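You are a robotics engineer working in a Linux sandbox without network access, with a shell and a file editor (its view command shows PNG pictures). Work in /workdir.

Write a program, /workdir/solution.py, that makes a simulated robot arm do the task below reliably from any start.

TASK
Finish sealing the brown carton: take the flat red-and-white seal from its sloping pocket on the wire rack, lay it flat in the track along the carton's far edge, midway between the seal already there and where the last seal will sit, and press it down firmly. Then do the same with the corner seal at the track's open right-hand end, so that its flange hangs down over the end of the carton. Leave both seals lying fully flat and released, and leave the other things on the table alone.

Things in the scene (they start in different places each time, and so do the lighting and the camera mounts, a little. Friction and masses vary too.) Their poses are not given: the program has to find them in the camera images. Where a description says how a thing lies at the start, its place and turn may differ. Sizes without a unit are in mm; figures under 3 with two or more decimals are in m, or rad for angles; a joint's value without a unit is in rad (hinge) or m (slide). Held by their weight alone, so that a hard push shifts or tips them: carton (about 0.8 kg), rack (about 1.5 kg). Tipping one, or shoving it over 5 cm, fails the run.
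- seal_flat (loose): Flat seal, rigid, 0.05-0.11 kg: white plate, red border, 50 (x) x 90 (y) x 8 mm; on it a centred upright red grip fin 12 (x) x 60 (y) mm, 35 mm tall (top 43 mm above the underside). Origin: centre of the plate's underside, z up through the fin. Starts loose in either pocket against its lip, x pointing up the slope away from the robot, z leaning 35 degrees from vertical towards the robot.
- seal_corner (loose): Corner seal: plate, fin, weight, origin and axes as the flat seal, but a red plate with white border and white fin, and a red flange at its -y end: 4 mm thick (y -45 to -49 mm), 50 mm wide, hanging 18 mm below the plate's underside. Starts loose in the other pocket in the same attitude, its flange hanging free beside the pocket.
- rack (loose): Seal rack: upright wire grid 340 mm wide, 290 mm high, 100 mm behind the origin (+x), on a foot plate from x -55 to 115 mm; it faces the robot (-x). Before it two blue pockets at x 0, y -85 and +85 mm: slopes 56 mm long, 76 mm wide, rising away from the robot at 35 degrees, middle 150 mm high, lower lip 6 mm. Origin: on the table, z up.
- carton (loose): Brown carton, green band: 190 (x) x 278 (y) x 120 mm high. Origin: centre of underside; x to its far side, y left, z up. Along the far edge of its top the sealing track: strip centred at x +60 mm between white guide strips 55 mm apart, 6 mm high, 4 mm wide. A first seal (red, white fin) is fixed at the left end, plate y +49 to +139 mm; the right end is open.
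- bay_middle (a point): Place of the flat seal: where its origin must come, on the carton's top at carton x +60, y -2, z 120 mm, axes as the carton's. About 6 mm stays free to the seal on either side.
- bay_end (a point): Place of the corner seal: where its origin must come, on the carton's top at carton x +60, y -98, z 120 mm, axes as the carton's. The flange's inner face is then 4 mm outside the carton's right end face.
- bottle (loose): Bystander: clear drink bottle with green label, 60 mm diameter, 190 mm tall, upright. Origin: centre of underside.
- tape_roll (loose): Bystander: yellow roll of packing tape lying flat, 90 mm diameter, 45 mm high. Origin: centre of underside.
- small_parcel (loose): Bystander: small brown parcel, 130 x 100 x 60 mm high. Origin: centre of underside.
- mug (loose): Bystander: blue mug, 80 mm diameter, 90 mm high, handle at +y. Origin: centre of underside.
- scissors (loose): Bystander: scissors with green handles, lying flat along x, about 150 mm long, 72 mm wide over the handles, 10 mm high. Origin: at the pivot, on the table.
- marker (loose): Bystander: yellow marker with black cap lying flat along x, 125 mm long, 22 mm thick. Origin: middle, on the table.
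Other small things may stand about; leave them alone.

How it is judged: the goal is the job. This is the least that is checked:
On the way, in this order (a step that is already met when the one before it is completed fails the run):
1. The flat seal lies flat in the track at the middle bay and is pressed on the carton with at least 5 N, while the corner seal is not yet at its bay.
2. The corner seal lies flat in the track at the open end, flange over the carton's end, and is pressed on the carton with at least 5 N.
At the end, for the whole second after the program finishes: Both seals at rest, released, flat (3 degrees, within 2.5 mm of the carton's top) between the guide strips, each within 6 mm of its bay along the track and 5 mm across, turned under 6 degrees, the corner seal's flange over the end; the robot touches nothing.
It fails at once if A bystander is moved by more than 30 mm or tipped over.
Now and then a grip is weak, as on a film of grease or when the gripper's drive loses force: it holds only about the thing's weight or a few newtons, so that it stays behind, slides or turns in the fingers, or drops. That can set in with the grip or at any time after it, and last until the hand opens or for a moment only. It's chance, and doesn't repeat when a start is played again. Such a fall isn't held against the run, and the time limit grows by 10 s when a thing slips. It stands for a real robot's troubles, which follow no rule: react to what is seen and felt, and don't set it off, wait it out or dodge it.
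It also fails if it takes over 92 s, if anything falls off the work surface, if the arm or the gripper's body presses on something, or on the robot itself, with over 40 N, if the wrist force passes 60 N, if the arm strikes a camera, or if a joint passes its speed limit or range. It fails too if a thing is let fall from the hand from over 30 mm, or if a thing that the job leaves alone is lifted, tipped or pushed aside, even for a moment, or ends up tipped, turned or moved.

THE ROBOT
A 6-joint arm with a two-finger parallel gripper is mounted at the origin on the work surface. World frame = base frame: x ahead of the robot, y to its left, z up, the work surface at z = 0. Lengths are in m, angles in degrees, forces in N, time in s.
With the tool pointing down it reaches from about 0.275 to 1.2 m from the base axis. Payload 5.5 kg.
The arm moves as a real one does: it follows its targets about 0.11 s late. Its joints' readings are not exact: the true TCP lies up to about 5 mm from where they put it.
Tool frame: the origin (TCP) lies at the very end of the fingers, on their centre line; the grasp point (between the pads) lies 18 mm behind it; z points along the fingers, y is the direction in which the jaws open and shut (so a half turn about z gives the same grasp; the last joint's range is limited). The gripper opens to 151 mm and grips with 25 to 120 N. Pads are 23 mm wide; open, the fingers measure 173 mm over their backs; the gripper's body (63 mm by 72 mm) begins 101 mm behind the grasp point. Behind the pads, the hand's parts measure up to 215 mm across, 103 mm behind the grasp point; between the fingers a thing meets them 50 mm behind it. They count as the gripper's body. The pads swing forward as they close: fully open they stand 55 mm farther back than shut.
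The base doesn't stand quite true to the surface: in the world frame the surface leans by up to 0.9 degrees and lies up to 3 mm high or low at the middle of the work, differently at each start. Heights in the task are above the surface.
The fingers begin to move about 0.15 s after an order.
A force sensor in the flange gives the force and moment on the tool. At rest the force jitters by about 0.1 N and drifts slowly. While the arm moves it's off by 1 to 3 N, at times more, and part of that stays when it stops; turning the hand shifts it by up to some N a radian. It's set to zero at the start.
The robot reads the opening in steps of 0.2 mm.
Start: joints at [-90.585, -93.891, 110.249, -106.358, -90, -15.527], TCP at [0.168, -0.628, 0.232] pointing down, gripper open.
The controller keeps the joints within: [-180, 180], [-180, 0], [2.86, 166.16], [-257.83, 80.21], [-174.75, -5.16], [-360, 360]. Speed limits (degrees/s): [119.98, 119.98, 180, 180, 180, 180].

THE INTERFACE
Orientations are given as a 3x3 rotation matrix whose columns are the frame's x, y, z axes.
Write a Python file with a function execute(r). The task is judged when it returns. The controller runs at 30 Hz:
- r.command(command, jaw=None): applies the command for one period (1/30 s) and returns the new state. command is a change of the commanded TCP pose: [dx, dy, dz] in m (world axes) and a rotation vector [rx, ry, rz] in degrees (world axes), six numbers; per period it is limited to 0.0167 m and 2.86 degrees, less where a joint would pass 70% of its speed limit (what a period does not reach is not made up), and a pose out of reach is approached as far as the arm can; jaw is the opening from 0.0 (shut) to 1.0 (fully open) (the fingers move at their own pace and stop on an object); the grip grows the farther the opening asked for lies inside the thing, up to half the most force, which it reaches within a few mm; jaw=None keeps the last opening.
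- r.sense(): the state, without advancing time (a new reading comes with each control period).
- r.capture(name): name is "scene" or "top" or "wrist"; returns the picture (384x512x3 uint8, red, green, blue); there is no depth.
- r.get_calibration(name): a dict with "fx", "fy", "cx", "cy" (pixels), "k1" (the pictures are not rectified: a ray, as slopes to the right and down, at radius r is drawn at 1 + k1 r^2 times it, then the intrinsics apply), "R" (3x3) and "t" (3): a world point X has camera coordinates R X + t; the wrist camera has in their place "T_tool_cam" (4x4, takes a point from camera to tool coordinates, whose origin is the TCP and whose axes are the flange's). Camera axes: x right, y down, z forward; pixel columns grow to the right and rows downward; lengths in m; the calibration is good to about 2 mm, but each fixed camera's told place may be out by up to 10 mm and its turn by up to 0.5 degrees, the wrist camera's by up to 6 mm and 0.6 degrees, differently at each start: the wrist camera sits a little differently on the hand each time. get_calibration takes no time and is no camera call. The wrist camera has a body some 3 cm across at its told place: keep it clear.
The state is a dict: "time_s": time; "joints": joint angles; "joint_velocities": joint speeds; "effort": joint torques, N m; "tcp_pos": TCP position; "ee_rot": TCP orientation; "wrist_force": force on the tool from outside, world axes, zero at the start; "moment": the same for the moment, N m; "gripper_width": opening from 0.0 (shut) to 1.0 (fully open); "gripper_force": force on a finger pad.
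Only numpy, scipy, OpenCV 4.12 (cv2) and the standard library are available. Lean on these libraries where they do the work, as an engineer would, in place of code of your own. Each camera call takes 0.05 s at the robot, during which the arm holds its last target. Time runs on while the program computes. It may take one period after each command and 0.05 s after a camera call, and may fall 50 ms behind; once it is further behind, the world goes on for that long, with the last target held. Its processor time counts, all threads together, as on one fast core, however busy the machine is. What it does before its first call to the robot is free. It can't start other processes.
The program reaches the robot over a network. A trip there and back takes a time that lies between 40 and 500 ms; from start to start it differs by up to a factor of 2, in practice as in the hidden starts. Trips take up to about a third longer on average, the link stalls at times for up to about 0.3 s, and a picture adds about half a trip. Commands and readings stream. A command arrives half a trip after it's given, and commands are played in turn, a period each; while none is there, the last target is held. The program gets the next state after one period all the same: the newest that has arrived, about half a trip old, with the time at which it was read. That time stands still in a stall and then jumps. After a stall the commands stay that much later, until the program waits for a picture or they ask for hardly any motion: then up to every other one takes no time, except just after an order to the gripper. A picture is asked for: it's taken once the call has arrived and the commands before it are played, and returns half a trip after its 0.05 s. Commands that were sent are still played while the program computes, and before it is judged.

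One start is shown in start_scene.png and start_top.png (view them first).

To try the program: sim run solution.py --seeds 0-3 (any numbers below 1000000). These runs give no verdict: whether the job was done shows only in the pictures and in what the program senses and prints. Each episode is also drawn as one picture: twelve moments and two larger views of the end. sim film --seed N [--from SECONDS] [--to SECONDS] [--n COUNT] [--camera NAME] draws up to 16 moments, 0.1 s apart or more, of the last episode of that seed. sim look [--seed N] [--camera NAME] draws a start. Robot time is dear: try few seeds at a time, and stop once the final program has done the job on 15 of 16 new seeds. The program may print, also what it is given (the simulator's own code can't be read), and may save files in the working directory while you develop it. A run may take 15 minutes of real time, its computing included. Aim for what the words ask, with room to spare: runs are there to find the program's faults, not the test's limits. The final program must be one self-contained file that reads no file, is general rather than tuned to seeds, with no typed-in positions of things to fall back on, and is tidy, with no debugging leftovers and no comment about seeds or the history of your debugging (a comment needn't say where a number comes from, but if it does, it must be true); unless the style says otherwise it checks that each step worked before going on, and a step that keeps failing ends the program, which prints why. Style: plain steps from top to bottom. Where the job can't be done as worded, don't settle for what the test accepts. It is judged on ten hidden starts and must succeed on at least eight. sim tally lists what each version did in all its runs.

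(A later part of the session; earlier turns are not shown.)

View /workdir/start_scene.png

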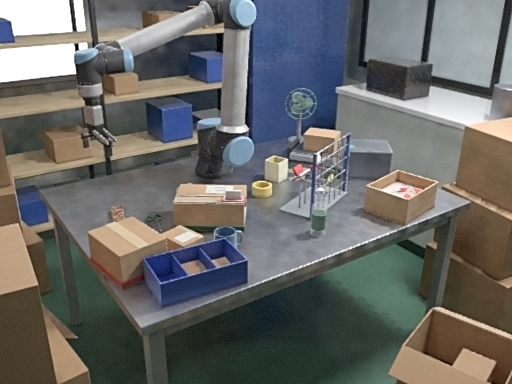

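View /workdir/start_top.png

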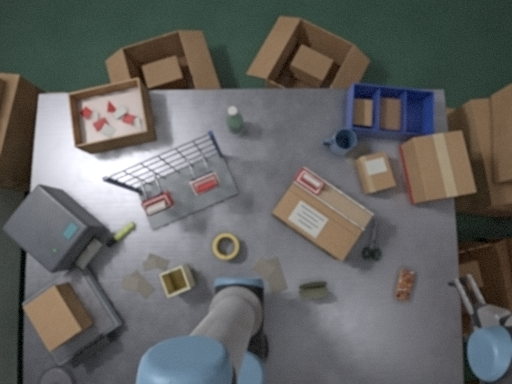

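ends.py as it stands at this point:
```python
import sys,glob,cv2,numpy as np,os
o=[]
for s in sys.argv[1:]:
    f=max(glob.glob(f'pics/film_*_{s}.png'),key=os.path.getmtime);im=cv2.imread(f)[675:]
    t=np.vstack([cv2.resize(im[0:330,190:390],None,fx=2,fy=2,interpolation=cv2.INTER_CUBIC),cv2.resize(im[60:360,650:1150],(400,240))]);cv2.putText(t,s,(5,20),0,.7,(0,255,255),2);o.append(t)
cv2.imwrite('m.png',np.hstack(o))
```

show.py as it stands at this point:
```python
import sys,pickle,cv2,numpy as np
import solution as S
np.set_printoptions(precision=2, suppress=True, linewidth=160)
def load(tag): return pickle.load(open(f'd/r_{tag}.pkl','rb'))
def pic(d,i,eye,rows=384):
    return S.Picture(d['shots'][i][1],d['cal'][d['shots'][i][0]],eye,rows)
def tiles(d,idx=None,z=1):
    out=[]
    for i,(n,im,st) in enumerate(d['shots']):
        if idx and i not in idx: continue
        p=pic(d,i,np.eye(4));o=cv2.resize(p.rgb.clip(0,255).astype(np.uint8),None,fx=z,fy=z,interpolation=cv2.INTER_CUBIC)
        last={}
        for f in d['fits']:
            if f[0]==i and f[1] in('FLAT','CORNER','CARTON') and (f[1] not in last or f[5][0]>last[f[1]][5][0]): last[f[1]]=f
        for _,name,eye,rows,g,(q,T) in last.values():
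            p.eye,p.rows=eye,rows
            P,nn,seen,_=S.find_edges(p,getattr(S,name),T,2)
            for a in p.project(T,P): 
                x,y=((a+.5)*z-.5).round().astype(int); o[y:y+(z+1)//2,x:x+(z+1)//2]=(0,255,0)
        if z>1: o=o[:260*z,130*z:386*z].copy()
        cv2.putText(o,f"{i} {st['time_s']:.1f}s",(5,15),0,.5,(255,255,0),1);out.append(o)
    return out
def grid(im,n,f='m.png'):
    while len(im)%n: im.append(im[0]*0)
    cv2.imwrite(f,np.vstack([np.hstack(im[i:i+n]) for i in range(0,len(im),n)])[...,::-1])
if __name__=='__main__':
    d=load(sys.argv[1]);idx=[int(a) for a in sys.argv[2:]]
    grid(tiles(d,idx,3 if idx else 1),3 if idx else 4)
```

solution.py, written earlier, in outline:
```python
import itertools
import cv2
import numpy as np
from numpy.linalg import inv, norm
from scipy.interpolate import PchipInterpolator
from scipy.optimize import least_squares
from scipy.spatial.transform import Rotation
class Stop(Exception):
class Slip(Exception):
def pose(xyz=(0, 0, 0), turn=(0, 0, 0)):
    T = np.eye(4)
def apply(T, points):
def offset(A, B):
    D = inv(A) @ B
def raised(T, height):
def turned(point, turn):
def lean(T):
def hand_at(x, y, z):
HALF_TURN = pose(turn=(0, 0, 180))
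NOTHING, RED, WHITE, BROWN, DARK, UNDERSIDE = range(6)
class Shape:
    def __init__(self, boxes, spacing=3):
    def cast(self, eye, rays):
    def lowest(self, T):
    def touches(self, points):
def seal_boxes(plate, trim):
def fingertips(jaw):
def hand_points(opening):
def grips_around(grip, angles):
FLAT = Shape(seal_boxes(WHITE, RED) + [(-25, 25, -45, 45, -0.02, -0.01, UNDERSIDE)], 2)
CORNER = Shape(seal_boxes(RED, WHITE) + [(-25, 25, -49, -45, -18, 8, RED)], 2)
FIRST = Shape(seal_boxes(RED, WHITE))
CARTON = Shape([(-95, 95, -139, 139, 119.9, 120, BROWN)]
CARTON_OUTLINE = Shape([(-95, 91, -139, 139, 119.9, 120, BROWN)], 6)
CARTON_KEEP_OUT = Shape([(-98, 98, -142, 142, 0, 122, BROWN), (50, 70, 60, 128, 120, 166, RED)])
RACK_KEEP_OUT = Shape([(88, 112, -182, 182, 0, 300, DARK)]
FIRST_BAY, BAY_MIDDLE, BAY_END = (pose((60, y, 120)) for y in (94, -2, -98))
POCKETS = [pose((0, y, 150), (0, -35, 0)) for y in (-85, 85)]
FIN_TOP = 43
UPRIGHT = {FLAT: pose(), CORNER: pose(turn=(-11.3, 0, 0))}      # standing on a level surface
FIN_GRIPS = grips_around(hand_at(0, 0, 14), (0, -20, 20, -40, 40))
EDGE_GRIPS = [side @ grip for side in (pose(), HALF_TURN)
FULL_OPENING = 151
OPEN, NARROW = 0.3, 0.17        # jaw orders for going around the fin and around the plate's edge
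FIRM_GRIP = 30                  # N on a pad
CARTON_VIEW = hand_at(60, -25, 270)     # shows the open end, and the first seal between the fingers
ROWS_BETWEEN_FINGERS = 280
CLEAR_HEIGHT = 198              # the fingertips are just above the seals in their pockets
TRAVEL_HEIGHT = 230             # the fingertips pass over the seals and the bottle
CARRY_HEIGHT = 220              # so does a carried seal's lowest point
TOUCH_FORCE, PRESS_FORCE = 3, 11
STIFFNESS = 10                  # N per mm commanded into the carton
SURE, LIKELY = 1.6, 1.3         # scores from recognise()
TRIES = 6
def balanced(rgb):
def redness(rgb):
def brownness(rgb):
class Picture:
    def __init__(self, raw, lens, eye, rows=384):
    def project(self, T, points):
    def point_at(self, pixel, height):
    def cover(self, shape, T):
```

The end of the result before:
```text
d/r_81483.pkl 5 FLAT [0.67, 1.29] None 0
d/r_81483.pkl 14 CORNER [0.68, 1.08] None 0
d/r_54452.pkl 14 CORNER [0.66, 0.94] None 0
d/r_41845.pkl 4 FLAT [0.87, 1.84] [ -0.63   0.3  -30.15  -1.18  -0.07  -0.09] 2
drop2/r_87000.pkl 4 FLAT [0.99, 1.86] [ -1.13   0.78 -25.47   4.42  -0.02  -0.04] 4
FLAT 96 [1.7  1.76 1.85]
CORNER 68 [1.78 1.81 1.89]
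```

```bash
cd /workdir; md5sum solution.py; sim run solution.py --seeds 200-203 | grep -v drawn; python3 ends.py 200 201 202 203
```

View /workdir/m.png

```text
e39da0f06e67879004e32abd86ac4bac  solution.py
seed 200: ran (61.13 s, 0.54 s of it while the program computed)
  peaks (forces smoothed over 0.04 s; joint_speed as a share of its limit): {'wrist_N': 21.37, 'joint_speed': 0.39}
  printed:
    The flat seal lies in its bay, pressed with 20 N.
    The corner seal lies in its bay, pressed with 18 N.
    The carton is sealed.
seed 201: ran (59.59 s, 0.91 s of it while the program computed)
  peaks (forces smoothed over 0.04 s; joint_speed as a share of its limit): {'wrist_N': 21.18, 'joint_speed': 0.39}
  printed:
    The flat seal lies in its bay, pressed with 18 N.
    The corner seal lies in its bay, pressed with 19 N.
    The carton is sealed.
seed 202: ran (71.5 s, 0.73 s of it while the program computed)
  peaks (forces smoothed over 0.04 s; joint_speed as a share of its limit): {'wrist_N': 23.49, 'joint_speed': 0.38}
  printed:
    The flat seal lies in its bay, pressed with 19 N.
    The grip has weakened or the seal has moved in it; putting it back.
    The grip is empty or weak; letting go.
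    The corner seal lies in its bay, pressed with 22 N.
    The carton is sealed.
seed 203: ran (74.13 s, 0.9 s of it while the program computed)
  peaks (forces smoothed over 0.04 s; joint_speed as a share of its limit): {'wrist_N': 23.61, 'joint_speed': 0.41}
  printed:
    The grip has weakened or the seal has moved in it; putting it back.
    The flat seal lies in its bay, pressed with 22 N.
    The corner seal lies in its bay, pressed with 22 N.
    The carton is sealed.
4 run
```

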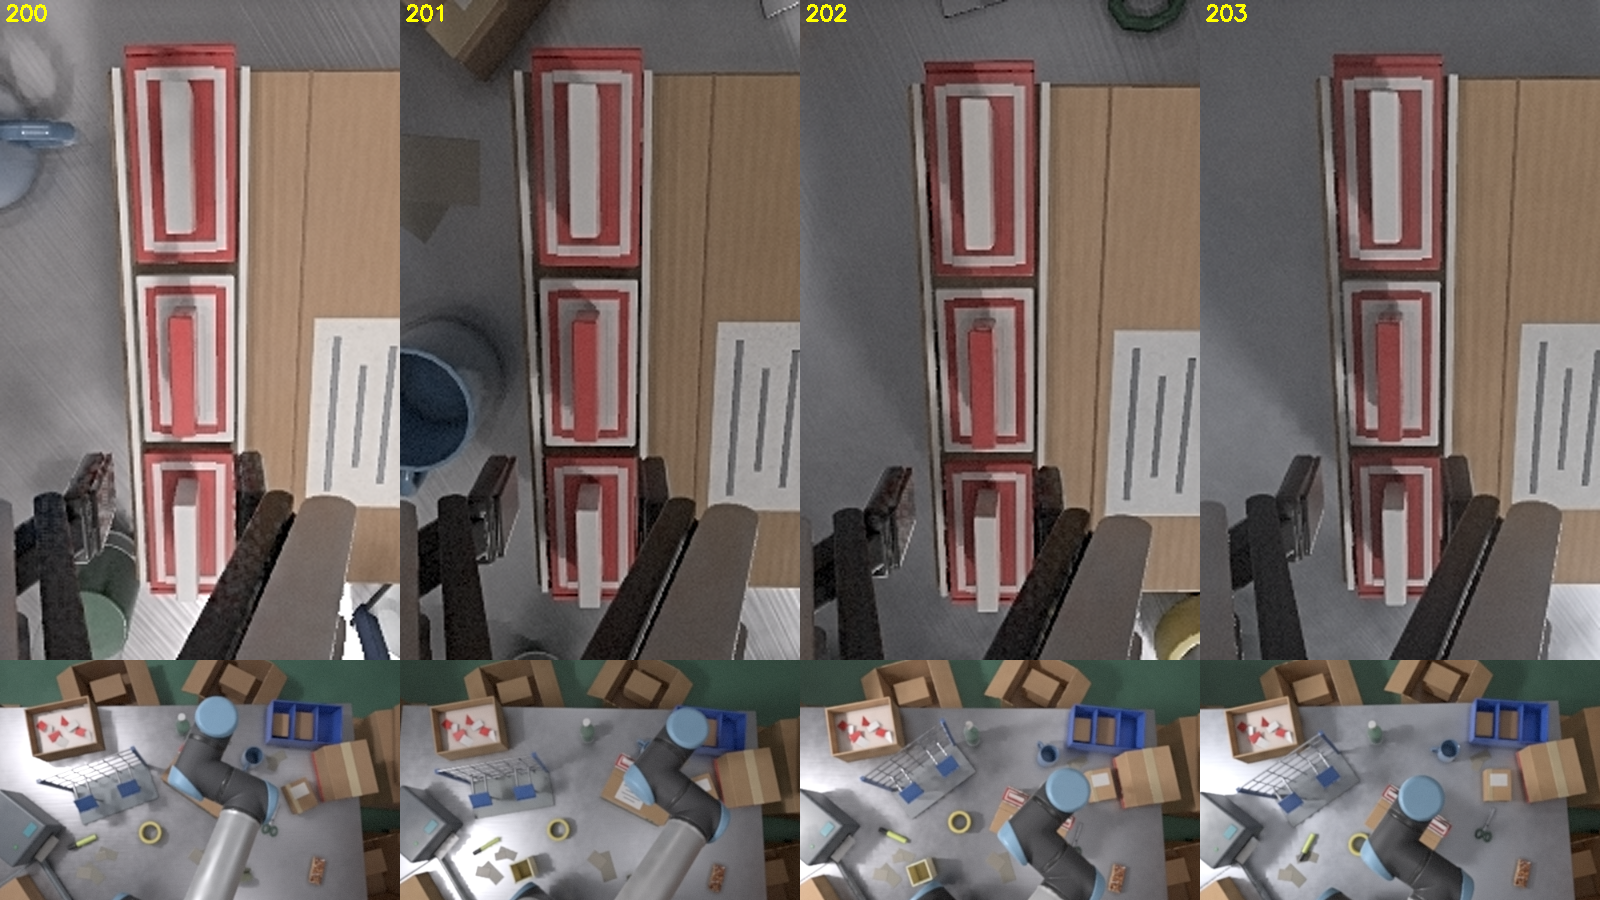

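```bash
cd /workdir; sim run solution.py --seeds 204-207 | grep -v drawn; python3 ends.py 204 205 206 207
```

View /workdir/m.png

```text
seed 204: ran (60.53 s, 0.55 s of it while the program computed)
  peaks (forces smoothed over 0.04 s; joint_speed as a share of its limit): {'wrist_N': 20.42, 'joint_speed': 0.4}
  printed:
    The flat seal lies in its bay, pressed with 18 N.
    The corner seal lies in its bay, pressed with 19 N.
    The carton is sealed.
seed 205: ran (60.55 s, 0.56 s of it while the program computed)
  peaks (forces smoothed over 0.04 s; joint_speed as a share of its limit): {'wrist_N': 21.4, 'joint_speed': 0.43}
  printed:
    The flat seal lies in its bay, pressed with 19 N.
    The corner seal lies in its bay, pressed with 19 N.
    The carton is sealed.
seed 206: ran (55.88 s, 0.82 s of it while the program computed)
  peaks (forces smoothed over 0.04 s; joint_speed as a share of its limit): {'wrist_N': 18.32, 'joint_speed': 0.38}
  printed:
    The flat seal lies in its bay, pressed with 16 N.
    The corner seal lies in its bay, pressed with 17 N.
    The carton is sealed.
seed 207: ran (61.52 s, 0.92 s of it while the program computed)
  peaks (forces smoothed over 0.04 s; joint_speed as a share of its limit): {'wrist_N': 21.74, 'joint_speed': 0.41}
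  printed:
    The flat seal lies in its bay, pressed with 19 N.
    The corner seal lies in its bay, pressed with 20 N.
    The carton is sealed.
4 run
```

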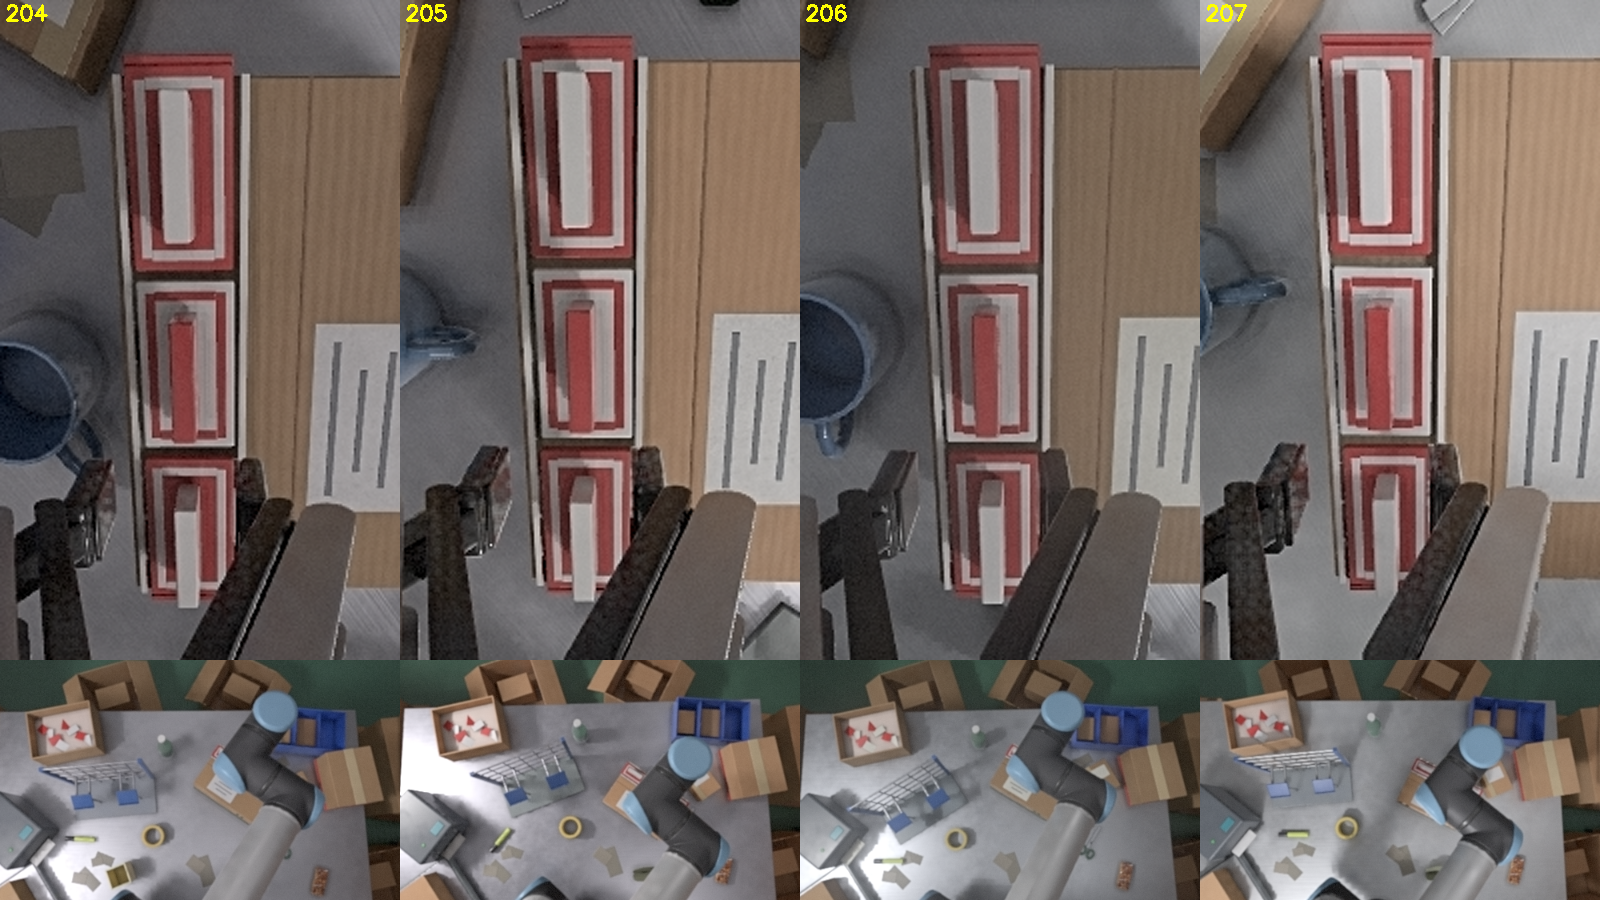

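```bash
cd /workdir; sim run solution.py --seeds 208-211 | grep -v drawn; python3 ends.py 208 209 210 211
```

View /workdir/m.png

```text
seed 208: ran (59.03 s, 0.57 s of it while the program computed)
  peaks (forces smoothed over 0.04 s; joint_speed as a share of its limit): {'wrist_N': 22.1, 'joint_speed': 0.37}
  printed:
    The flat seal lies in its bay, pressed with 20 N.
    The corner seal lies in its bay, pressed with 19 N.
    The carton is sealed.
seed 209: ran (63.88 s, 0.73 s of it while the program computed)
  peaks (forces smoothed over 0.04 s; joint_speed as a share of its limit): {'wrist_N': 20.3, 'joint_speed': 0.49}
  printed:
    The flat seal slipped out of the fingers.
    The flat seal lies in its bay, pressed with 18 N.
    The corner seal lies in its bay, pressed with 18 N.
    The carton is sealed.
seed 210: ran (60.98 s, 0.46 s of it while the program computed)
  peaks (forces smoothed over 0.04 s; joint_speed as a share of its limit): {'wrist_N': 22.9, 'joint_speed': 0.39}
  printed:
    The flat seal lies in its bay, pressed with 19 N.
    The corner seal lies in its bay, pressed with 21 N.
    The carton is sealed.
seed 211: ran (70.08 s, 0.54 s of it while the program computed)
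  peaks (forces smoothed over 0.04 s; joint_speed as a share of its limit): {'wrist_N': 22.27, 'joint_speed': 0.53}
  printed:
    The flat seal lies in its bay, pressed with 20 N.
    The grip has weakened or the seal has moved in it; putting it back.
    The corner seal lies in its bay, pressed with 19 N.
    The carton is sealed.
4 run
```

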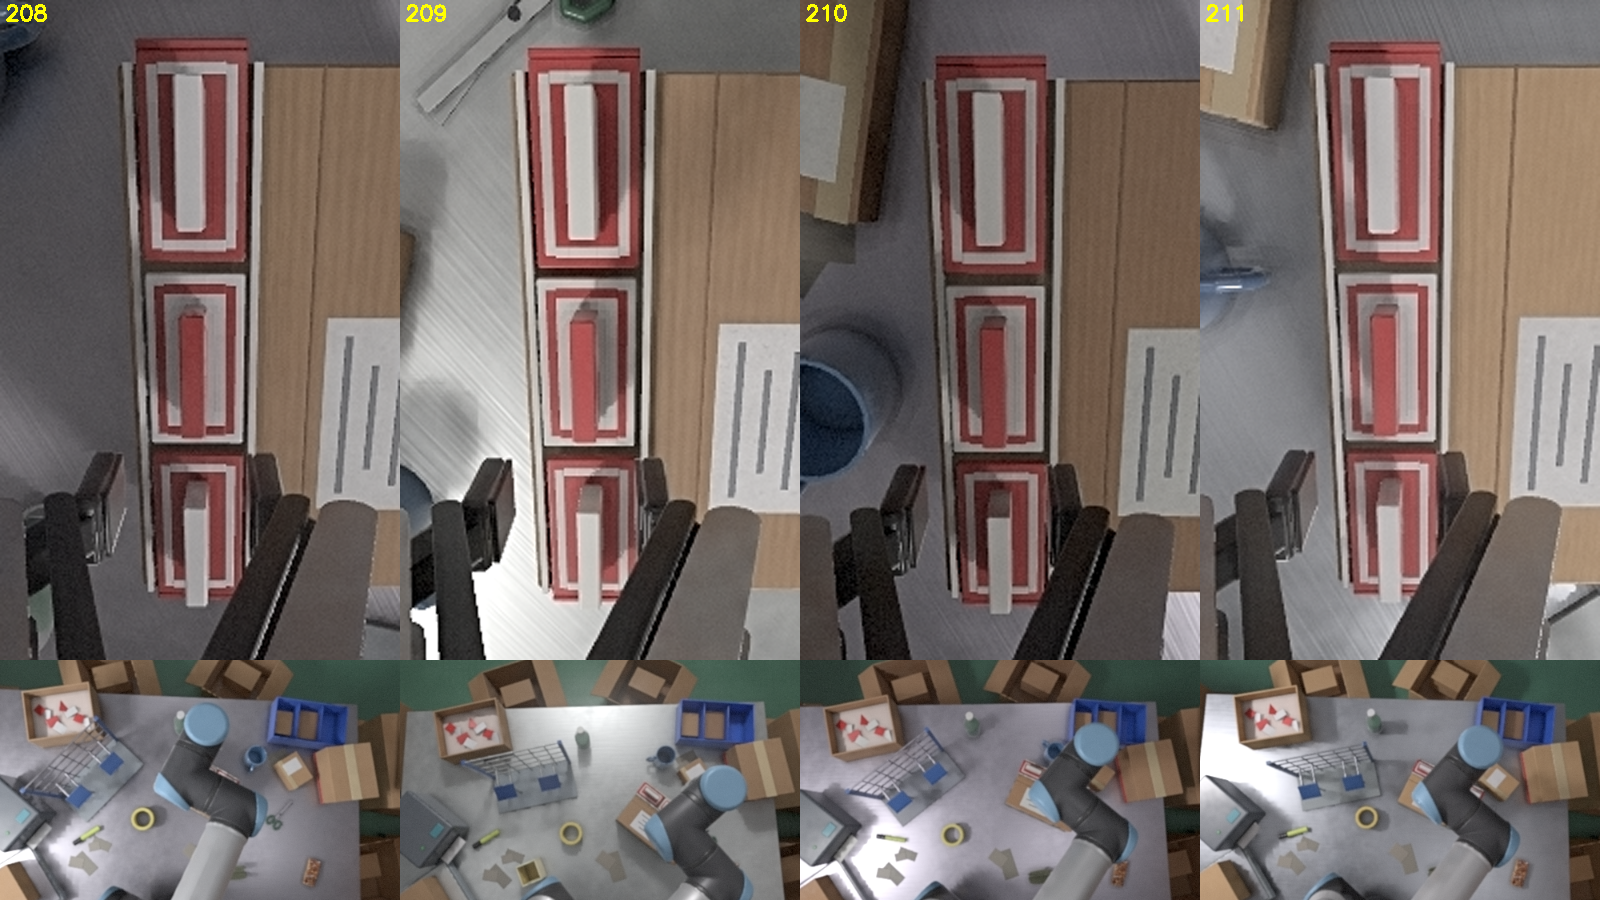

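```bash
cd /workdir; sim run solution.py --seeds 212-215 | grep -v drawn; python3 ends.py 212 213 214 215; sim film --seed 209 --from 9.5 --to 17 --n 12 --camera wrist; sim tally; md5sum solution.py
```

View /workdir/m.png

```text
seed 212: ran (60.0 s, 0.88 s of it while the program computed)
  peaks (forces smoothed over 0.04 s; joint_speed as a share of its limit): {'wrist_N': 24.0, 'joint_speed': 0.43}
  printed:
    The flat seal lies in its bay, pressed with 22 N.
    The corner seal lies in its bay, pressed with 22 N.
    The carton is sealed.
seed 213: ran (60.2 s, 0.77 s of it while the program computed)
  peaks (forces smoothed over 0.04 s; joint_speed as a share of its limit): {'wrist_N': 23.32, 'joint_speed': 0.42}
  printed:
    The flat seal lies in its bay, pressed with 20 N.
    The corner seal lies in its bay, pressed with 21 N.
    The carton is sealed.
seed 214: ran (57.58 s, 0.5 s of it while the program computed)
  peaks (forces smoothed over 0.04 s; joint_speed as a share of its limit): {'wrist_N': 23.18, 'joint_speed': 0.43}
  printed:
    The flat seal lies in its bay, pressed with 21 N.
    The corner seal lies in its bay, pressed with 21 N.
    The carton is sealed.
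seed 215: ran (60.81 s, 0.86 s of it while the program computed)
  peaks (forces smoothed over 0.04 s; joint_speed as a share of its limit): {'wrist_N': 22.55, 'joint_speed': 0.57}
  printed:
    The flat seal lies in its bay, pressed with 20 N.
    The corner seal lies in its bay, pressed with 21 N.
    The carton is sealed.
4 run
picture: /workdir/pics/part_3_209.png
versions 1-5: 14 runs
version 6, dev.py: 4 runs, on seeds 10-13; peak wrist force 40 N, highest fall 147 mm, largest shift of a thing to be left alone 2 mm
version 7, dev.py: 4 runs, on seeds 11,14-16; peak wrist force 73 N, highest fall 0 mm, largest shift of a thing to be left alone 131 mm
version 8, dev.py: 4 runs, on seeds 11,14-16; peak wrist force 21 N, highest fall 97 mm, largest shift of a thing to be left alone 4 mm
version 9, dev.py: 2 runs, on seeds 11,17; peak wrist force 23 N, highest fall 0 mm, largest shift of a thing to be left alone 3 mm
version 10, dev.py: 2 runs, on seeds 18-19; peak wrist force 50 N, highest fall 7 mm, largest shift of a thing to be left alone 1 mm
version 11, dev.py: 4 runs, on seeds 19-22; peak wrist force 22 N, highest fall 0 mm, largest shift of a thing to be left alone 1 mm
version 12, dev.py: 2 runs, on seeds 3,20; peak wrist force 11 N, highest fall 0 mm, largest shift of a thing to be left alone 1 mm
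version 13, dev.py: 3 runs, on seeds 23-25; peak wrist force 22 N, highest fall 95 mm, largest shift of a thing to be left alone 1 mm
version 14, dev.py: 3 runs, on seeds 7,14,23; peak wrist force 23 N, highest fall 1 mm, largest shift of a thing to be left alone 1 mm
version 15, solution.py: 8 runs, on seeds 100-107; peak wrist force 21 N, highest fall 0 mm, largest shift of a thing to be left alone 4 mm
version 16, dev.py: 1 runs, on seeds 106; peak wrist force 24 N, highest fall 2 mm, largest shift of a thing to be left alone 2 mm
version 17, solution.py as it stands: 16 runs, on seeds 200-215; peak wrist force 24 N, highest fall 0 mm, largest shift of a thing to be left alone 2 mm
e39da0f06e67879004e32abd86ac4bac  solution.py
```

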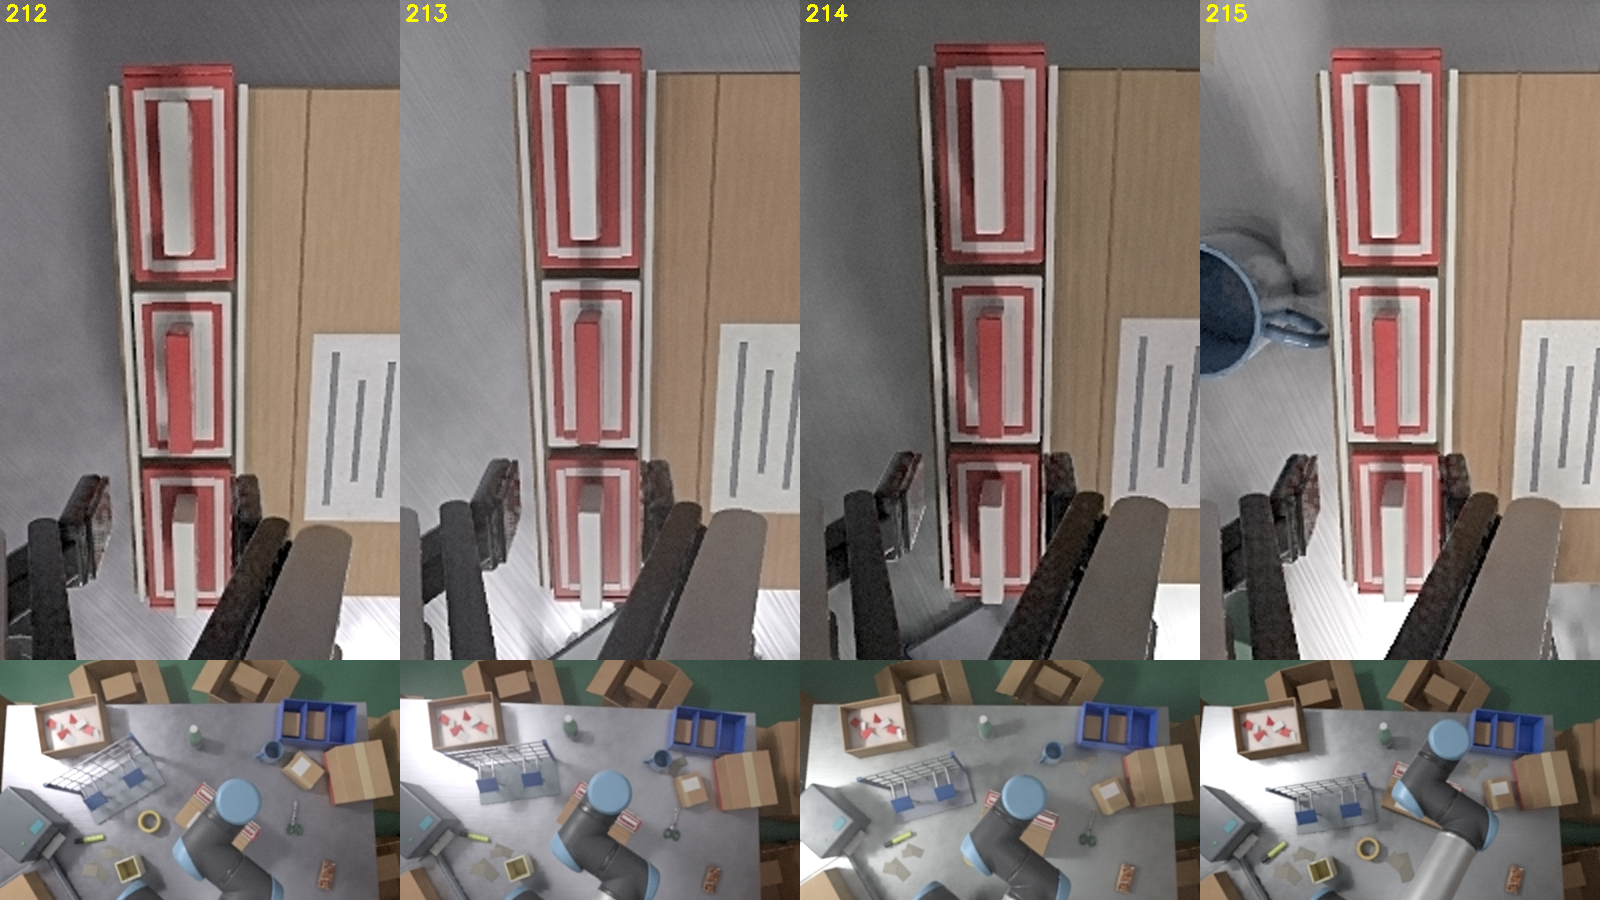

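```bash
cd /workdir; python3 - <<'E'
from show import *
from solution import *
# static things seen in two looks at the same pocket, before and after a grip and put-back
for t,i,j in(('80070',3,5),('80070',11,13),('67359',3,5),('67359',11,13)):
    d=load(t);F=lambda n:[f for f in d['fits'] if f[0]==n][0];o=[]
    for n in(i,j):
        p=pic(d,n,F(n)[2]);u,v=np.meshgrid(np.arange(-90,-20,.5),np.arange(-230,-100,.5) if apply(inv(d['rack']),F(n)[5][1][:3,3])[1]<0 else np.arange(-60,120,.5))
        o.append(cv2.remap(p.rgb,p.project(d['rack'],np.dstack([u,v,u*0+6])).astype(np.float32),None,1).mean(2))
    e=[np.abs(np.gradient(cv2.GaussianBlur(a,(0,0),1.5),axis=1)).mean(0) for a in o]
    print(t,i,j,'front edge of the rack foot, mm:',[-90+.5*a.argmax() for a in e])
E
mkdir -p devfiles; mv p0.py p1.py p1b.py t*.py lib.py mv.py vis.py kin.py show.py ends.py wrap.py inj*.py dev.py s_*.py m*.png d old drop1 drop2 devfiles/; rm -rf __pycache__; ls; grep -nE "seed|pickle|open\(|TODO" solution.py; md5sum solution.py
```

View /workdir/pics/part_3_209.png

```text
80070 3 5 front edge of the rack foot, mm: [np.float64(-54.0), np.float64(-53.5)]
80070 11 13 front edge of the rack foot, mm: [np.float64(-58.5), np.float64(-57.0)]
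67359 3 5 front edge of the rack foot, mm: [np.float64(-51.0), np.float64(-51.0)]
67359 11 13 front edge of the rack foot, mm: [np.float64(-63.5), np.float64(-56.0)]
devfiles
pics
solution.py
start_scene.png
start_top.png
e39da0f06e67879004e32abd86ac4bac  solution.py
```

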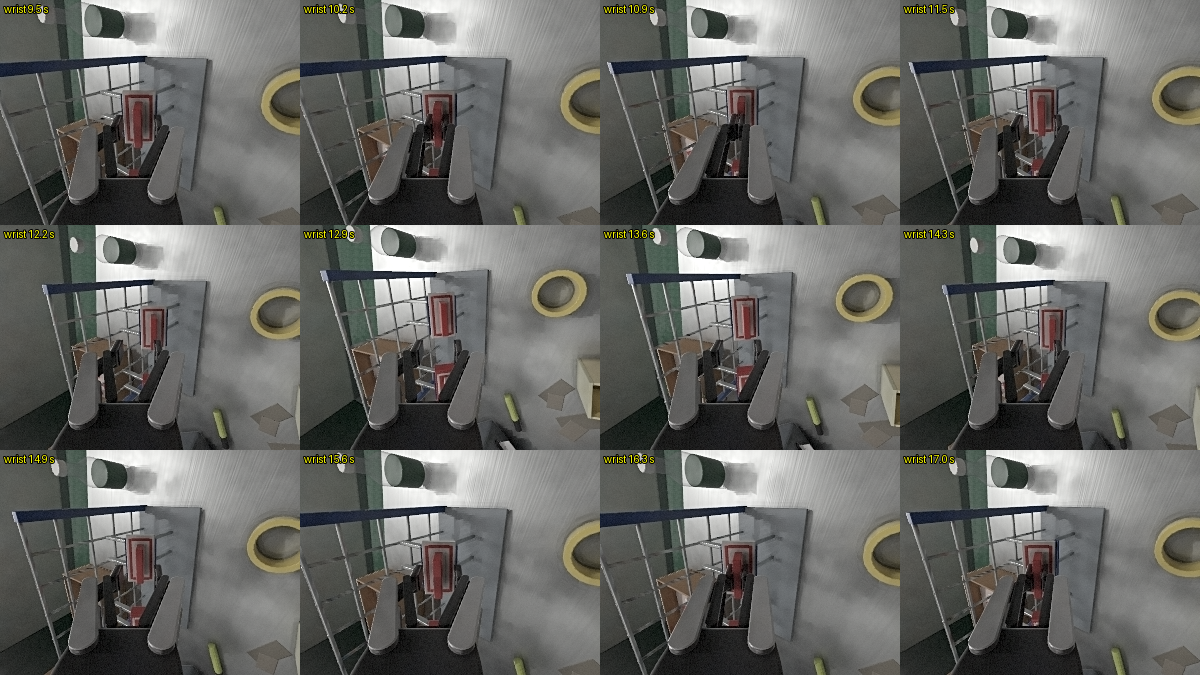

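```bash
cd /workdir && md5sum solution.py && python3 -m py_compile solution.py && wc -l solution.py && sim tally | tail -40
```

```text
e39da0f06e67879004e32abd86ac4bac  solution.py
891 solution.py
versions 1-5: 14 runs
version 6, dev.py: 4 runs, on seeds 10-13; peak wrist force 40 N, highest fall 147 mm, largest shift of a thing to be left alone 2 mm
version 7, dev.py: 4 runs, on seeds 11,14-16; peak wrist force 73 N, highest fall 0 mm, largest shift of a thing to be left alone 131 mm
version 8, dev.py: 4 runs, on seeds 11,14-16; peak wrist force 21 N, highest fall 97 mm, largest shift of a thing to be left alone 4 mm
version 9, dev.py: 2 runs, on seeds 11,17; peak wrist force 23 N, highest fall 0 mm, largest shift of a thing to be left alone 3 mm
version 10, dev.py: 2 runs, on seeds 18-19; peak wrist force 50 N, highest fall 7 mm, largest shift of a thing to be left alone 1 mm
version 11, dev.py: 4 runs, on seeds 19-22; peak wrist force 22 N, highest fall 0 mm, largest shift of a thing to be left alone 1 mm
version 12, dev.py: 2 runs, on seeds 3,20; peak wrist force 11 N, highest fall 0 mm, largest shift of a thing to be left alone 1 mm
version 13, dev.py: 3 runs, on seeds 23-25; peak wrist force 22 N, highest fall 95 mm, largest shift of a thing to be left alone 1 mm
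version 14, dev.py: 3 runs, on seeds 7,14,23; peak wrist force 23 N, highest fall 1 mm, largest shift of a thing to be left alone 1 mm
version 15, solution.py: 8 runs, on seeds 100-107; peak wrist force 21 N, highest fall 0 mm, largest shift of a thing to be left alone 4 mm
version 16, dev.py: 1 runs, on seeds 106; peak wrist force 24 N, highest fall 2 mm, largest shift of a thing to be left alone 2 mm
version 17, solution.py as it stands: 16 runs, on seeds 200-215; peak wrist force 24 N, highest fall 0 mm, largest shift of a thing to be left alone 2 mm
```

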